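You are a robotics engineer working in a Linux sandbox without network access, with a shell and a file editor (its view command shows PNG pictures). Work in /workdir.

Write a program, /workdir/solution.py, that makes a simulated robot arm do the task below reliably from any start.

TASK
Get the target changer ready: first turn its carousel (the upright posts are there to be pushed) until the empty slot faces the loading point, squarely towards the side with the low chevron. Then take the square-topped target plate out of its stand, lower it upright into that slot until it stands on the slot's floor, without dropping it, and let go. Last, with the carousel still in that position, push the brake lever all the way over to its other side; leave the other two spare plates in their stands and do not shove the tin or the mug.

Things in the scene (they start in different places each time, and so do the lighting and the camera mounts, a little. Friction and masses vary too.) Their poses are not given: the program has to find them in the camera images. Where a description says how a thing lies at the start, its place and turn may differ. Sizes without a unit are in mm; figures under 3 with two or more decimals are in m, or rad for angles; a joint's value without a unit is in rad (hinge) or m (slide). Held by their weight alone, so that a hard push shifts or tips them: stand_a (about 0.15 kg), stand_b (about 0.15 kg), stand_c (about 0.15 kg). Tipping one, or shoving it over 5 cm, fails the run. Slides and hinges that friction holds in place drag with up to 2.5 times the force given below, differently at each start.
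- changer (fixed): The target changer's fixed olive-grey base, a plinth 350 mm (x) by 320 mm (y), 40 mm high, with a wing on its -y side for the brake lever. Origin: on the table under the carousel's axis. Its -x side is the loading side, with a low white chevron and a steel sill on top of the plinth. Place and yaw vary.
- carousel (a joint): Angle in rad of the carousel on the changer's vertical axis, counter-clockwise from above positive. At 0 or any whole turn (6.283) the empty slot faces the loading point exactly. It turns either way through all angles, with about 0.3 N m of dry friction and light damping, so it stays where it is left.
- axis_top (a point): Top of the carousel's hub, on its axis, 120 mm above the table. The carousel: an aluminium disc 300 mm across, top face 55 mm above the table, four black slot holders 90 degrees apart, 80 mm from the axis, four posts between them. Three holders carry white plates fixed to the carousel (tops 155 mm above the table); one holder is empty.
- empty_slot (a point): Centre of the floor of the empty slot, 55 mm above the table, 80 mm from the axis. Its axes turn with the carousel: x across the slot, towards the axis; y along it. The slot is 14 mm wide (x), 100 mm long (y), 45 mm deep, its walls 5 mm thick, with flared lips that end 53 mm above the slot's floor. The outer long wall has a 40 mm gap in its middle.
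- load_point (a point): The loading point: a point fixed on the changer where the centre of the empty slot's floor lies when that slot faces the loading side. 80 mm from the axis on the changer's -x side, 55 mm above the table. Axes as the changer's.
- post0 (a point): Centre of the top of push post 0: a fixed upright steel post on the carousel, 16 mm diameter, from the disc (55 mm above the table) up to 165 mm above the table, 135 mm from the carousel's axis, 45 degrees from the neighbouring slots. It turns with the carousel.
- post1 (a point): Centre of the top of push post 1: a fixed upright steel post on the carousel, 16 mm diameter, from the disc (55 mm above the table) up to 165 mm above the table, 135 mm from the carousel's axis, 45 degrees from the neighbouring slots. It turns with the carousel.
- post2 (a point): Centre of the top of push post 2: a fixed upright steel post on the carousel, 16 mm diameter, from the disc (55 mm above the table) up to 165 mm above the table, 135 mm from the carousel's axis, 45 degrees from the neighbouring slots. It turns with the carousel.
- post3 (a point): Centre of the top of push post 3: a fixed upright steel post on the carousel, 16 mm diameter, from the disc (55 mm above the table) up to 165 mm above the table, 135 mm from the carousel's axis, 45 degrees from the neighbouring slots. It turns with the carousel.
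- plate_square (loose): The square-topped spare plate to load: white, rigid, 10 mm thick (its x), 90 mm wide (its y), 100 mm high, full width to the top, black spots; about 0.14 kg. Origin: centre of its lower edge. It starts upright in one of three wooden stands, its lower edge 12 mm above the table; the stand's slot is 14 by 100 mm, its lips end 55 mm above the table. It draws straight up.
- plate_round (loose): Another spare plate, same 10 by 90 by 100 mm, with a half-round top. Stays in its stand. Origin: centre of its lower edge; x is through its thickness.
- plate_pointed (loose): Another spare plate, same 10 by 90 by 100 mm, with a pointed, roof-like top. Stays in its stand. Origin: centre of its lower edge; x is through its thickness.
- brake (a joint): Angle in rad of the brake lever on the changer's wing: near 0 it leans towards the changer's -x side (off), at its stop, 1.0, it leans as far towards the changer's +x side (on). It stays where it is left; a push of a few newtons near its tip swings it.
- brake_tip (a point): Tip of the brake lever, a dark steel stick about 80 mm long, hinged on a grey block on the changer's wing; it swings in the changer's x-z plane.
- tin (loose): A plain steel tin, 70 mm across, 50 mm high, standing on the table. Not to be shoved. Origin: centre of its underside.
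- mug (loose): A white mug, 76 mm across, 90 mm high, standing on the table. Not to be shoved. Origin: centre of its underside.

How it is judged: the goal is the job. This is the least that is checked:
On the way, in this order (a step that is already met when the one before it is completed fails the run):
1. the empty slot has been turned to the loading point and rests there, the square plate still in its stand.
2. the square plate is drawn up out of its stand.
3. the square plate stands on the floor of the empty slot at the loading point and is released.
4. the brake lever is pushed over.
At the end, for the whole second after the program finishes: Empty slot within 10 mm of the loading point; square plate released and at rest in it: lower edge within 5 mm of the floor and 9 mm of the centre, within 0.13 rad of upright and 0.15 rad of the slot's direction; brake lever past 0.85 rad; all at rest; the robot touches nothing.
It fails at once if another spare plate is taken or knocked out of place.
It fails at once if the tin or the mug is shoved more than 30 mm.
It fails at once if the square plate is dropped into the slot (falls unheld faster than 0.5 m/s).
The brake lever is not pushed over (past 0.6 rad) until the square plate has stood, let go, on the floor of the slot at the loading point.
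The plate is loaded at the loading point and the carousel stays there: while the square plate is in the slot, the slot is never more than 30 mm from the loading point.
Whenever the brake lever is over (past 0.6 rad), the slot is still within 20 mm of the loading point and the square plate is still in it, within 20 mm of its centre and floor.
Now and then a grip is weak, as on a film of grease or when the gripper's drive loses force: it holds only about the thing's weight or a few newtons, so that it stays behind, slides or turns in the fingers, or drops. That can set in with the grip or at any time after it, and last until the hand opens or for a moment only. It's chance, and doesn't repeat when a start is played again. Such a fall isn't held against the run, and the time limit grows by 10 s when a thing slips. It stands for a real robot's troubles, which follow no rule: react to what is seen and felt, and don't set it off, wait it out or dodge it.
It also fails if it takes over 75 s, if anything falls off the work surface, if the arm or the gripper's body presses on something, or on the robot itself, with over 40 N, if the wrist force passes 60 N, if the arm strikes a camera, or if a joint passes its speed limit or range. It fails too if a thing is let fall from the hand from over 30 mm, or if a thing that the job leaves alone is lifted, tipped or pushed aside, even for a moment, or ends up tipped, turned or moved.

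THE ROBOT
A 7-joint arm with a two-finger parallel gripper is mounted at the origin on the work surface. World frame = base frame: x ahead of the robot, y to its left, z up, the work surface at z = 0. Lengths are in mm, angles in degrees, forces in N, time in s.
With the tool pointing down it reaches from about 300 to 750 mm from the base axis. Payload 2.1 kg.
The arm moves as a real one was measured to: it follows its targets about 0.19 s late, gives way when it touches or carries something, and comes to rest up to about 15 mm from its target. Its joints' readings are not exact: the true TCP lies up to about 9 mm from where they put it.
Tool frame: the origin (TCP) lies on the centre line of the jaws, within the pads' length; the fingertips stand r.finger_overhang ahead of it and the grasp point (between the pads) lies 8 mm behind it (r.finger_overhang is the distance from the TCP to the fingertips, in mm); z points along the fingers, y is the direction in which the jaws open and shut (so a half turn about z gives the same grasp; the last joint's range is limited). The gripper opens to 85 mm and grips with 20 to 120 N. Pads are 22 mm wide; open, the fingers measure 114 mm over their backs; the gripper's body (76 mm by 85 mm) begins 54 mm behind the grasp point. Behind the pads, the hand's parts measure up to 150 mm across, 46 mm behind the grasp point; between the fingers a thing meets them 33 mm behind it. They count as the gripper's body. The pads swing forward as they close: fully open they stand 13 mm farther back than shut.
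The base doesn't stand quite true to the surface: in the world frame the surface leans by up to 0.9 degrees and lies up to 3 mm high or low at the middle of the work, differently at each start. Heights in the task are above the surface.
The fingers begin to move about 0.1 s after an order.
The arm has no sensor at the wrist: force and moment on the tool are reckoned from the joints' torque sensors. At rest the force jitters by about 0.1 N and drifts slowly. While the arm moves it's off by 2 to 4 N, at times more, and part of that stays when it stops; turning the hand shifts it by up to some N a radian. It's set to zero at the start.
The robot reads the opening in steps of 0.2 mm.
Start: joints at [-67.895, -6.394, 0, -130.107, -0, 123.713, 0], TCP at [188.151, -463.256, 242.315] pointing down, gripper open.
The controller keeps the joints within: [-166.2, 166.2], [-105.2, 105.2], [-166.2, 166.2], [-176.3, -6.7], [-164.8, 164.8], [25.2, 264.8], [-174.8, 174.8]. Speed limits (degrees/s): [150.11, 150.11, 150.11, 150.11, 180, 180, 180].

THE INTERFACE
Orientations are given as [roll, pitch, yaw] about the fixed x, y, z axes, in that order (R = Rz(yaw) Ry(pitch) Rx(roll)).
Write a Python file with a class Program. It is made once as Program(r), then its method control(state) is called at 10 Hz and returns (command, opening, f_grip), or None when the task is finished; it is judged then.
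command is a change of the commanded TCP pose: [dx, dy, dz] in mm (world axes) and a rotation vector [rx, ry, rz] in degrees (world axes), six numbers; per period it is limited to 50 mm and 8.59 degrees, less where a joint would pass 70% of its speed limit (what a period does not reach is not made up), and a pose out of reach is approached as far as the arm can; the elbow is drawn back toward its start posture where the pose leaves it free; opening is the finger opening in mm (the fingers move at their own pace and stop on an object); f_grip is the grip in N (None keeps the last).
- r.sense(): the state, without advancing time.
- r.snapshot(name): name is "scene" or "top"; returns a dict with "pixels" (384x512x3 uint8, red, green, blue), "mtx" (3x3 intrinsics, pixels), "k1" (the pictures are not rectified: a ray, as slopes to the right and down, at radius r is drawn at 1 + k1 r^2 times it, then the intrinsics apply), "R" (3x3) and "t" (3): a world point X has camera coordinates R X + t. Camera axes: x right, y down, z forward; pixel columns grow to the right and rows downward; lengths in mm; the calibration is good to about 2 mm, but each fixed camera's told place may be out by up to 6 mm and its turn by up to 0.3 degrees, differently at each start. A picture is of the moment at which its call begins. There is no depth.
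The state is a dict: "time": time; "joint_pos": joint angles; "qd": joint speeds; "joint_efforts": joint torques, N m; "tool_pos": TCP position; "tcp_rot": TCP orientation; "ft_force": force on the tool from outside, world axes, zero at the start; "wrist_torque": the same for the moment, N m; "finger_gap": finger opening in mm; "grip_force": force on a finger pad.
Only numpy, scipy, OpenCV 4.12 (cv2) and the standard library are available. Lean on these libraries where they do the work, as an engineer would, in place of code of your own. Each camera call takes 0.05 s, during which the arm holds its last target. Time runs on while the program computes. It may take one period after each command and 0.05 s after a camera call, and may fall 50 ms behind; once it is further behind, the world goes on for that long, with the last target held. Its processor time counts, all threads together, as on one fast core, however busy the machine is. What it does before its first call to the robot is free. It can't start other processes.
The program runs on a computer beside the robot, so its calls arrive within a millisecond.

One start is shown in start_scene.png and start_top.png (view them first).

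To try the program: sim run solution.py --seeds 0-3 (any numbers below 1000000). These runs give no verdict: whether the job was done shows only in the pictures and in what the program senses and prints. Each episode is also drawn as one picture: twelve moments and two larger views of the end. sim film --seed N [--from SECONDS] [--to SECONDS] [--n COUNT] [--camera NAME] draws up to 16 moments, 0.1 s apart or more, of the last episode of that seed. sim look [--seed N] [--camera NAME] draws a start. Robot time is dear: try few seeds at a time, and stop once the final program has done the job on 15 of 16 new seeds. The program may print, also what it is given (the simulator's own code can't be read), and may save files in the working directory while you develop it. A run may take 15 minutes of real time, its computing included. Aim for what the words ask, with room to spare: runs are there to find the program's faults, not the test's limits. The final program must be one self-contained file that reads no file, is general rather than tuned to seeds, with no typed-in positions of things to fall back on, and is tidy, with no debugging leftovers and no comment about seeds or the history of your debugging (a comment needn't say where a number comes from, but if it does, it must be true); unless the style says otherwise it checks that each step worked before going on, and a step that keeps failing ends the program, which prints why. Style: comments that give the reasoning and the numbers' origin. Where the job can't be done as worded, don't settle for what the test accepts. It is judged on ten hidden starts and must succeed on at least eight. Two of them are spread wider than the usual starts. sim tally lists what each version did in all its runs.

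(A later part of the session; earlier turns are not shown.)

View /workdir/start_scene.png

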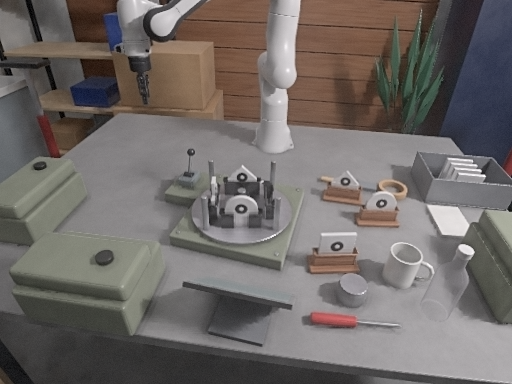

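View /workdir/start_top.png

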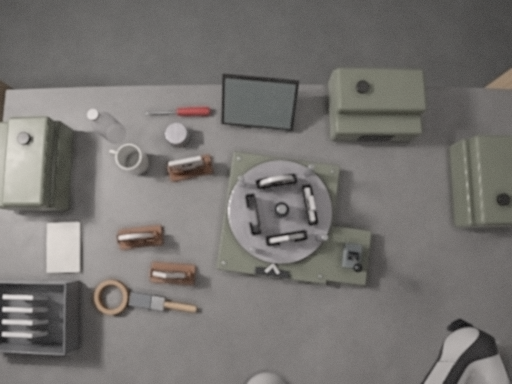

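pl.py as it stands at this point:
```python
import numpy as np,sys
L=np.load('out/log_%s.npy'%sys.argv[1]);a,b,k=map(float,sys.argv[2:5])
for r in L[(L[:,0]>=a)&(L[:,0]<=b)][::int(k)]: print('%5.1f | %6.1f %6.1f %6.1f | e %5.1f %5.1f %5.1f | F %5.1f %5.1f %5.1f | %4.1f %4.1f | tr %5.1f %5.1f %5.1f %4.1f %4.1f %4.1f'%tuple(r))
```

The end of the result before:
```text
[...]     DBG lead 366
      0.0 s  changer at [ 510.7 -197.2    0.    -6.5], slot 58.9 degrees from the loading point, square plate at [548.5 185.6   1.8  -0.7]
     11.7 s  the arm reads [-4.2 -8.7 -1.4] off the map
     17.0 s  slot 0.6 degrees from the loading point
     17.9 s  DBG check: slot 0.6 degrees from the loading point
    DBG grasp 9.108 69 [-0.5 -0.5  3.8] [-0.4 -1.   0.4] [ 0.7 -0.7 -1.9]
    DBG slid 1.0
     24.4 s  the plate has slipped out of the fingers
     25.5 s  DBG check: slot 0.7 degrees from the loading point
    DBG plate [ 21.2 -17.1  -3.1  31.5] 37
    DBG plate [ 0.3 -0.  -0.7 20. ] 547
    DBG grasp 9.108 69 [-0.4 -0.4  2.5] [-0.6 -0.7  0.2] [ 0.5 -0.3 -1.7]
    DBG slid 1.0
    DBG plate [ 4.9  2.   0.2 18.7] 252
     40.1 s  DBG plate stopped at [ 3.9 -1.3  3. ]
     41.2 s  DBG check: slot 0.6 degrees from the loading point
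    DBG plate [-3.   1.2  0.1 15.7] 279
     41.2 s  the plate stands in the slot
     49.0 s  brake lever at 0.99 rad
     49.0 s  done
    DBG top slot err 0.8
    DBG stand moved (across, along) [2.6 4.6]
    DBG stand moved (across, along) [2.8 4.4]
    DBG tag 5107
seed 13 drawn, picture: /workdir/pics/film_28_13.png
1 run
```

```bash
cd /workdir; python3 pl.py 5381 21.2 27 1; python3 pl.py 5381 39.8 42.4 2; sim film --seed 12 --from 22 --to 26.5 --n 9
```

```text
 21.2 |  538.1  142.2   73.7 | e   0.6   0.4  -0.3 | F  -1.3  -0.0   0.5 | 42.0  0.0 | tr   3.8   0.6  -0.6 -0.3 -1.3 -0.2
 21.3 |  537.9  142.1   72.0 | e   0.8   0.6   1.3 | F  -1.2   0.7   0.8 | 42.0  0.0 | tr   3.8   0.6  -0.6 -0.3 -1.3 -0.2
 21.4 |  538.0  141.9   71.9 | e   0.7   0.7   1.5 | F  -1.3   0.8   1.0 | 28.8  0.0 | tr   3.8   0.6  -0.6 -0.3 -1.3 -0.2
 21.5 |  538.1  141.8   71.8 | e   0.6   0.8   1.6 | F  -1.2   0.6   1.0 | 13.7  0.0 | tr   3.8   0.6  -0.6 -0.3 -1.3 -0.2
 21.6 |  538.5  141.8   71.9 | e   0.2   0.9   1.5 | F  -1.7   0.4   0.6 |  9.1 68.3 | tr   3.8   0.6  -0.6 -0.3 -1.3 -0.2
 21.7 |  538.6  141.8   71.9 | e   0.1   0.9   1.5 | F  -2.2   0.1   3.9 |  9.1 68.6 | tr   3.8   0.6  -0.6 -0.3 -1.3 -0.2
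 21.8 |  538.6  141.8   71.9 | e   0.1   0.9   4.2 | F  -2.6   0.4   4.3 |  9.1 68.8 | tr   3.9   0.8  -0.2 -0.2 -1.2 -0.2
 21.9 |  538.7  141.7   71.9 | e  -0.0   1.0  10.8 | F  -1.2   0.8   0.4 | 13.0  0.0 | tr   3.9   1.0   0.2 -0.1 -1.2 -0.2
 22.0 |  539.3  141.6   72.4 | e  -0.6   1.1  19.0 | F  -1.3   0.6   0.2 | 13.0  0.0 | tr   3.9   1.3   0.8 -0.0 -1.2 -0.2
 22.1 |  541.6  141.8   75.6 | e  -2.9   0.8  24.4 | F  -0.7   0.7  -0.7 | 13.0  0.0 | tr   3.8   1.5   2.1  0.1 -1.1 -0.2
 22.2 |  544.5  142.2   82.4 | e  -5.8   0.5  24.4 | F  -2.1   0.6  -0.8 | 13.0  0.0 | tr   3.2   1.7   3.8  0.2 -1.0 -0.3
 22.3 |  545.7  142.3   91.5 | e  -7.0   0.3  17.9 | F  -1.9   0.7  -1.5 | 13.0  0.0 | tr   2.1   1.8   5.5  0.2 -0.7 -0.2
 22.4 |  545.6  142.5  100.7 | e  -6.9   0.1   8.7 | F  -0.1   0.7  -0.3 | 13.0  0.0 | tr   0.7   1.8   7.1  0.3 -0.5 -0.2
 22.5 |  544.4  142.7  107.3 | e  -5.8  -0.1   2.1 | F  -0.7  -1.4  -0.7 | 13.0  0.0 | tr  -0.8   1.8   8.1  0.4 -0.1 -0.1
 22.7 |  542.3  143.0  111.2 | e  -3.6  -0.3  -6.3 | F  -0.8   0.1  -1.0 | 13.0  0.0 | tr  -2.1   1.8   8.3  0.4  0.2  0.0
 22.8 |  541.3  143.0  110.9 | e  -2.6  -0.4 -10.5 | F  -1.7   0.3  -0.0 | 13.0  0.0 | tr  -3.0   1.7   7.7  0.5  0.4  0.1
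 22.9 |  540.1  142.8  109.9 | e  -1.4  -0.1 -14.1 | F  -1.9   0.4   2.7 | 13.0  1.4 | tr  -3.6   1.6   6.9  0.5  0.6  0.3
 23.0 |  539.9  142.7  109.7 | e  -1.2  -0.1 -18.3 | F  -1.6   0.2   5.8 | 13.0  2.5 | tr  -3.6   1.6   6.9  0.5  0.6  0.3
 23.1 |  539.9  142.7  109.7 | e  -1.2  -0.1 -18.3 | F  -1.9   0.1   7.2 | 13.0  3.4 | tr  -3.6   1.6   6.9  0.5  0.6  0.3
 23.2 |  539.3  142.6  108.7 | e  -0.7   0.1 -17.3 | F  -1.1   0.1   3.2 | 26.3  1.4 | tr  -3.6   1.6   6.9  0.5  0.6  0.3
 23.3 |  539.2  142.5  108.1 | e  -0.5   0.1 -16.7 | F   0.2   0.2   6.1 | 36.0  3.0 | tr  -3.6   1.6   6.9  0.5  0.6  0.3
 23.4 |  539.2  142.5  108.1 | e  -0.1   0.0  -3.6 | F  -0.3   0.4   6.3 | 36.0  2.9 | tr   0.0   0.0   0.0  0.6  0.6  0.3
 23.5 |  539.6  142.4  108.3 | e  -0.6   0.2 -12.4 | F  -0.4   1.1   2.8 | 36.0  1.3 | tr   0.0   0.0  -0.0  0.6  0.7  0.3
 23.6 |  539.7  142.4  107.9 | e  -0.8   0.2 -22.3 | F  -0.1   1.3   7.6 | 36.0  3.6 | tr  -0.1   0.0  -0.5  0.6  0.8  0.4
 23.7 |  540.5  142.6  107.5 | e  -1.8   0.1 -30.5 | F   0.8   1.7  12.2 | 36.0  6.0 | tr  -0.2   0.1  -1.7  0.6  0.9  0.4
 23.8 |  543.4  143.0  107.0 | e  -4.8  -0.4 -33.6 | F   1.1   2.2  18.4 | 36.0  9.5 | tr  -0.5   0.1  -4.2  0.5  0.9  0.4
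 23.9 |  544.2  143.2  107.0 | e  -5.5  -0.5 -33.6 | F  -3.5   0.9  21.8 | 36.0 11.5 | tr  -1.3   0.0  -8.2  0.5  1.0  0.5
 24.0 |  544.1  143.2  106.9 | e  -5.4  -0.5 -33.5 | F  -3.5   0.7  24.3 | 36.0 12.6 | tr  -2.5  -0.1 -14.3  0.5  1.2  0.5
 24.1 |  544.1  143.2  106.7 | e  -5.4  -0.5 -33.4 | F  -3.8   0.6  26.7 | 36.0 14.0 | tr  -3.7  -0.2 -15.0  0.4  1.4  0.5
 24.2 |  544.1  143.2  106.7 | e  -5.4  -0.6 -33.4 | F  -3.8   0.6  27.0 | 36.0 14.2 | tr  -5.0  -0.3 -15.0  0.4  1.5  0.5
 24.3 |  544.0  143.2  106.7 | e  -5.4  -0.6 -33.3 | F  -3.9   0.6  27.3 | 36.0 14.3 | tr  -6.3  -0.4 -15.0  0.4  1.7  0.5
 24.4 |  544.0  143.2  106.7 | e  -5.4  -0.6 -33.3 | F  -3.8   0.4  27.5 | 36.0 14.4 | tr  -7.6  -0.6 -15.0  0.3  1.9  0.5
 24.5 |  544.0  143.2  106.7 | e  -5.4  -0.6 -33.3 | F  -3.9   0.3  27.9 | 36.0 14.5 | tr  -8.9  -0.7 -15.0  0.3  2.0  0.5
 24.6 |  544.0  143.2  106.7 | e  -5.3  -0.6 -33.3 | F  -3.8   0.3  28.3 | 36.0 14.8 | tr -10.2  -0.8 -15.0  0.3  2.2  0.5
 24.7 |  544.0  143.2  106.7 | e  -5.3  -0.6 -33.3 | F  -3.7   0.3  29.0 | 36.0 15.0 | tr -11.5  -1.0 -15.0  0.2  2.4  0.5
 24.8 |  543.9  143.2  106.6 | e  -5.2  -0.6 -33.2 | F  -3.7   0.3  29.7 | 36.0 15.3 | tr -12.8  -1.1 -15.0  0.2  2.5  0.5
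 24.9 |  543.9  143.2  106.6 | e  -5.2  -0.6 -33.2 | F  -3.6   0.1  30.2 | 36.0 15.5 | tr -14.0  -1.2 -15.0  0.2  2.7  0.5
 25.0 |  543.9  143.2  106.6 | e  -5.2  -0.6 -33.2 | F  -3.6   0.2  30.6 | 36.0 15.8 | tr -15.0  -1.4 -15.0  0.1  2.9  0.5
 25.1 |  543.8  143.2  106.5 | e  -5.1  -0.6 -33.1 | F  -3.2   0.0  30.7 | 36.0 15.9 | tr -15.0  -1.5 -15.0  0.1  3.0  0.5
 25.2 |  543.7  143.2  106.5 | e  -5.0  -0.5 -33.1 | F  -3.0   0.2  30.8 | 36.0 15.8 | tr -15.0  -1.6 -15.0  0.1  3.0  0.5
 25.3 |  543.7  143.2  106.5 | e  -5.0  -0.5 -33.1 | F  -3.0   0.3  30.7 | 36.0 15.8 | tr -15.0  -1.8 -15.0  0.0  3.0  0.5
 25.4 |  543.7  143.2  106.5 | e  -5.0  -0.5 -33.1 | F  -3.2   0.3  30.6 | 36.0 15.8 | tr -15.0  -1.9 -15.0 -0.0  3.0  0.5
 25.5 |  543.7  143.2  106.5 | e  -5.0  -0.5 -33.1 | F  -3.1   0.3  30.5 | 36.0 15.8 | tr -15.0  -2.0 -15.0 -0.0  3.0  0.5
 25.6 |  543.7  143.2  106.5 | e  -5.0  -0.5 -33.1 | F  -3.1   0.5  30.5 | 36.0 15.8 | tr -15.0  -2.1 -15.0 -0.1  3.0  0.5
 25.7 |  543.7  143.2  106.5 | e  -5.0  -0.5 -33.1 | F  -3.2   0.7  30.7 | 36.0 15.8 | tr -15.0  -2.2 -15.0 -0.1  3.0  0.4
 25.8 |  543.7  143.2  106.5 | e  -5.0  -0.5 -33.1 | F  -3.4   0.8  30.7 | 36.0 15.8 | tr -15.0  -2.4 -15.0 -0.1  3.0  0.4
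 25.9 |  543.7  143.2  106.5 | e  -5.0  -0.5 -33.1 | F  -3.3   0.9  30.7 | 36.0 15.8 | tr -15.0  -2.5 -15.0 -0.1  3.0  0.4
 26.0 |  543.7  143.2  106.5 | e  -5.0  -0.5 -33.1 | F  -3.4   1.0  30.7 | 36.0 15.8 | tr -15.0  -2.6 -15.0 -0.1  3.0  0.4
 26.1 |  543.7  143.1  106.5 | e  -5.0  -0.5 -33.1 | F  -3.3   1.2  30.7 | 36.0 15.8 | tr -15.0  -2.6 -15.0 -0.1  3.0  0.4
 26.2 |  543.4  143.1  108.1 | e  -4.7  -0.5 -34.8 | F  -2.5  -0.1  30.8 | 22.8 15.5 | tr -15.0  -2.6 -15.0 -0.1  3.0  0.4
 26.3 |  543.1  143.1  108.7 | e  -4.4  -0.4 -35.3 | F  -7.6  -2.0  35.5 |  7.9 17.8 | tr -15.0  -2.6 -15.0 -0.1  3.0  0.4
 26.4 |  542.4  143.0  108.9 | e  -3.7  -0.3 -35.6 | F  -3.8  -0.5  31.4 |  0.2 15.9 | tr -15.0  -2.6 -15.0 -0.1  3.0  0.4
 26.5 |  542.5  143.0  109.2 | e  -0.1  -0.0  -0.2 | F  -3.7  -0.2  25.3 |  0.2 12.9 | tr   0.0   0.0   0.0 -0.1  3.0  0.4
 26.6 |  540.6  142.3  109.9 | e   1.9   0.7  -1.0 | F  -1.6   1.6   1.4 | 13.5  0.2 | tr   0.0   0.0   0.0 -0.1  3.0  0.4
 26.7 |  538.3  140.8  108.2 | e   4.1   2.2   0.8 | F  -1.2   0.7   0.6 | 28.6  0.0 | tr   0.0   0.0   0.0 -0.1  3.0  0.4
 26.8 |  538.2  139.7  105.4 | e   4.2   3.3   3.5 | F  -1.4   0.9   0.5 | 36.0  0.0 | tr   0.0   0.0   0.0 -0.1  3.0  0.4
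 26.9 |  538.5  139.2  103.2 | e   3.9   3.7  10.8 | F  -2.0   1.1   0.7 | 36.0  0.0 | tr   1.0   0.8   0.9  0.0  2.5  0.4
 27.0 |  539.4  139.4  103.4 | e   3.0   3.5  23.6 | F  -2.3   0.7  -0.5 | 36.0  0.0 | tr   1.9   1.7   2.4  0.2  2.0  0.4
 39.9 |  458.0 -179.2  184.1 | e   0.5  -0.1  -7.4 | F  -1.2   0.4  -0.6 |  9.1 68.1 | tr   5.4   0.6   4.8  0.6 -1.4  0.4
 40.1 |  458.5 -179.1  175.7 | e   0.1  -0.2  -6.1 | F  -1.9   0.3  -0.5 |  9.1 68.1 | tr   5.6   0.6   4.9  0.6 -1.4  0.4
 40.3 |  458.8 -179.2  168.8 | e  -0.2  -0.1  -6.5 | F  -2.4   0.5  -0.4 |  9.1 68.1 | tr   5.6   0.5   5.4  0.6 -1.4  0.4
 40.5 |  457.2 -179.5  163.4 | e   1.3   0.2  -8.2 | F  -3.5  -0.8   1.7 |  9.1 68.5 | tr   5.5   0.5   5.6  0.6 -1.4  0.4
 40.7 |  455.5 -180.1  159.1 | e   1.2  -0.0 -11.2 | F  -2.8   0.7   1.0 |  9.1 68.2 | tr   5.5   0.5   5.6  0.6 -1.4  0.4
 40.9 |  455.4 -179.9  148.6 | e   1.3  -0.2  -7.9 | F  -2.2   2.1  -1.1 |  9.1 68.2 | tr   6.7   0.7   4.1  0.5 -1.5  0.3
 41.1 |  455.5 -179.7  139.0 | e   1.2  -0.4  -4.2 | F  -2.7   0.8  -0.4 |  9.1 68.2 | tr   7.4   0.6   4.2  0.5 -1.6  0.3
 41.3 |  455.6 -179.9  132.7 | e   1.2  -0.2  -3.9 | F  -2.2   0.8   1.0 |  9.1 68.2 | tr   8.0   0.5   5.2  0.5 -1.7  0.3
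 41.5 |  455.6 -180.2  128.1 | e   1.2   0.1  -5.4 | F  -3.7   0.6  -0.1 |  9.1 68.2 | tr   8.5   0.4   6.1  0.4 -1.8  0.2
 41.7 |  455.5 -180.3  123.2 | e   0.3  -0.2  -6.4 | F  -3.4   0.6   0.9 |  9.1 68.2 | tr   9.1   0.5   6.2  0.4 -1.9  0.2
 41.9 |  455.4 -180.4  117.3 | e   0.4  -0.1  -6.6 | F  -4.2  -0.0   0.5 |  9.1 68.2 | tr   9.7   0.6   6.0  0.4 -1.9  0.2
 42.1 |  455.6 -180.5  116.9 | e   0.2   0.0  -2.0 | F  -7.4   1.8   8.7 |  9.3 69.6 | tr   9.8   0.6   5.9  0.4 -2.0  0.2
 42.3 |  457.5 -180.7  117.0 | e  -1.7   0.2  -2.1 | F  -2.2   0.6   0.8 | 22.6  0.0 | tr   9.8   0.6   5.9  0.4 -2.0  0.2
picture: /workdir/pics/part_0_12.png
```

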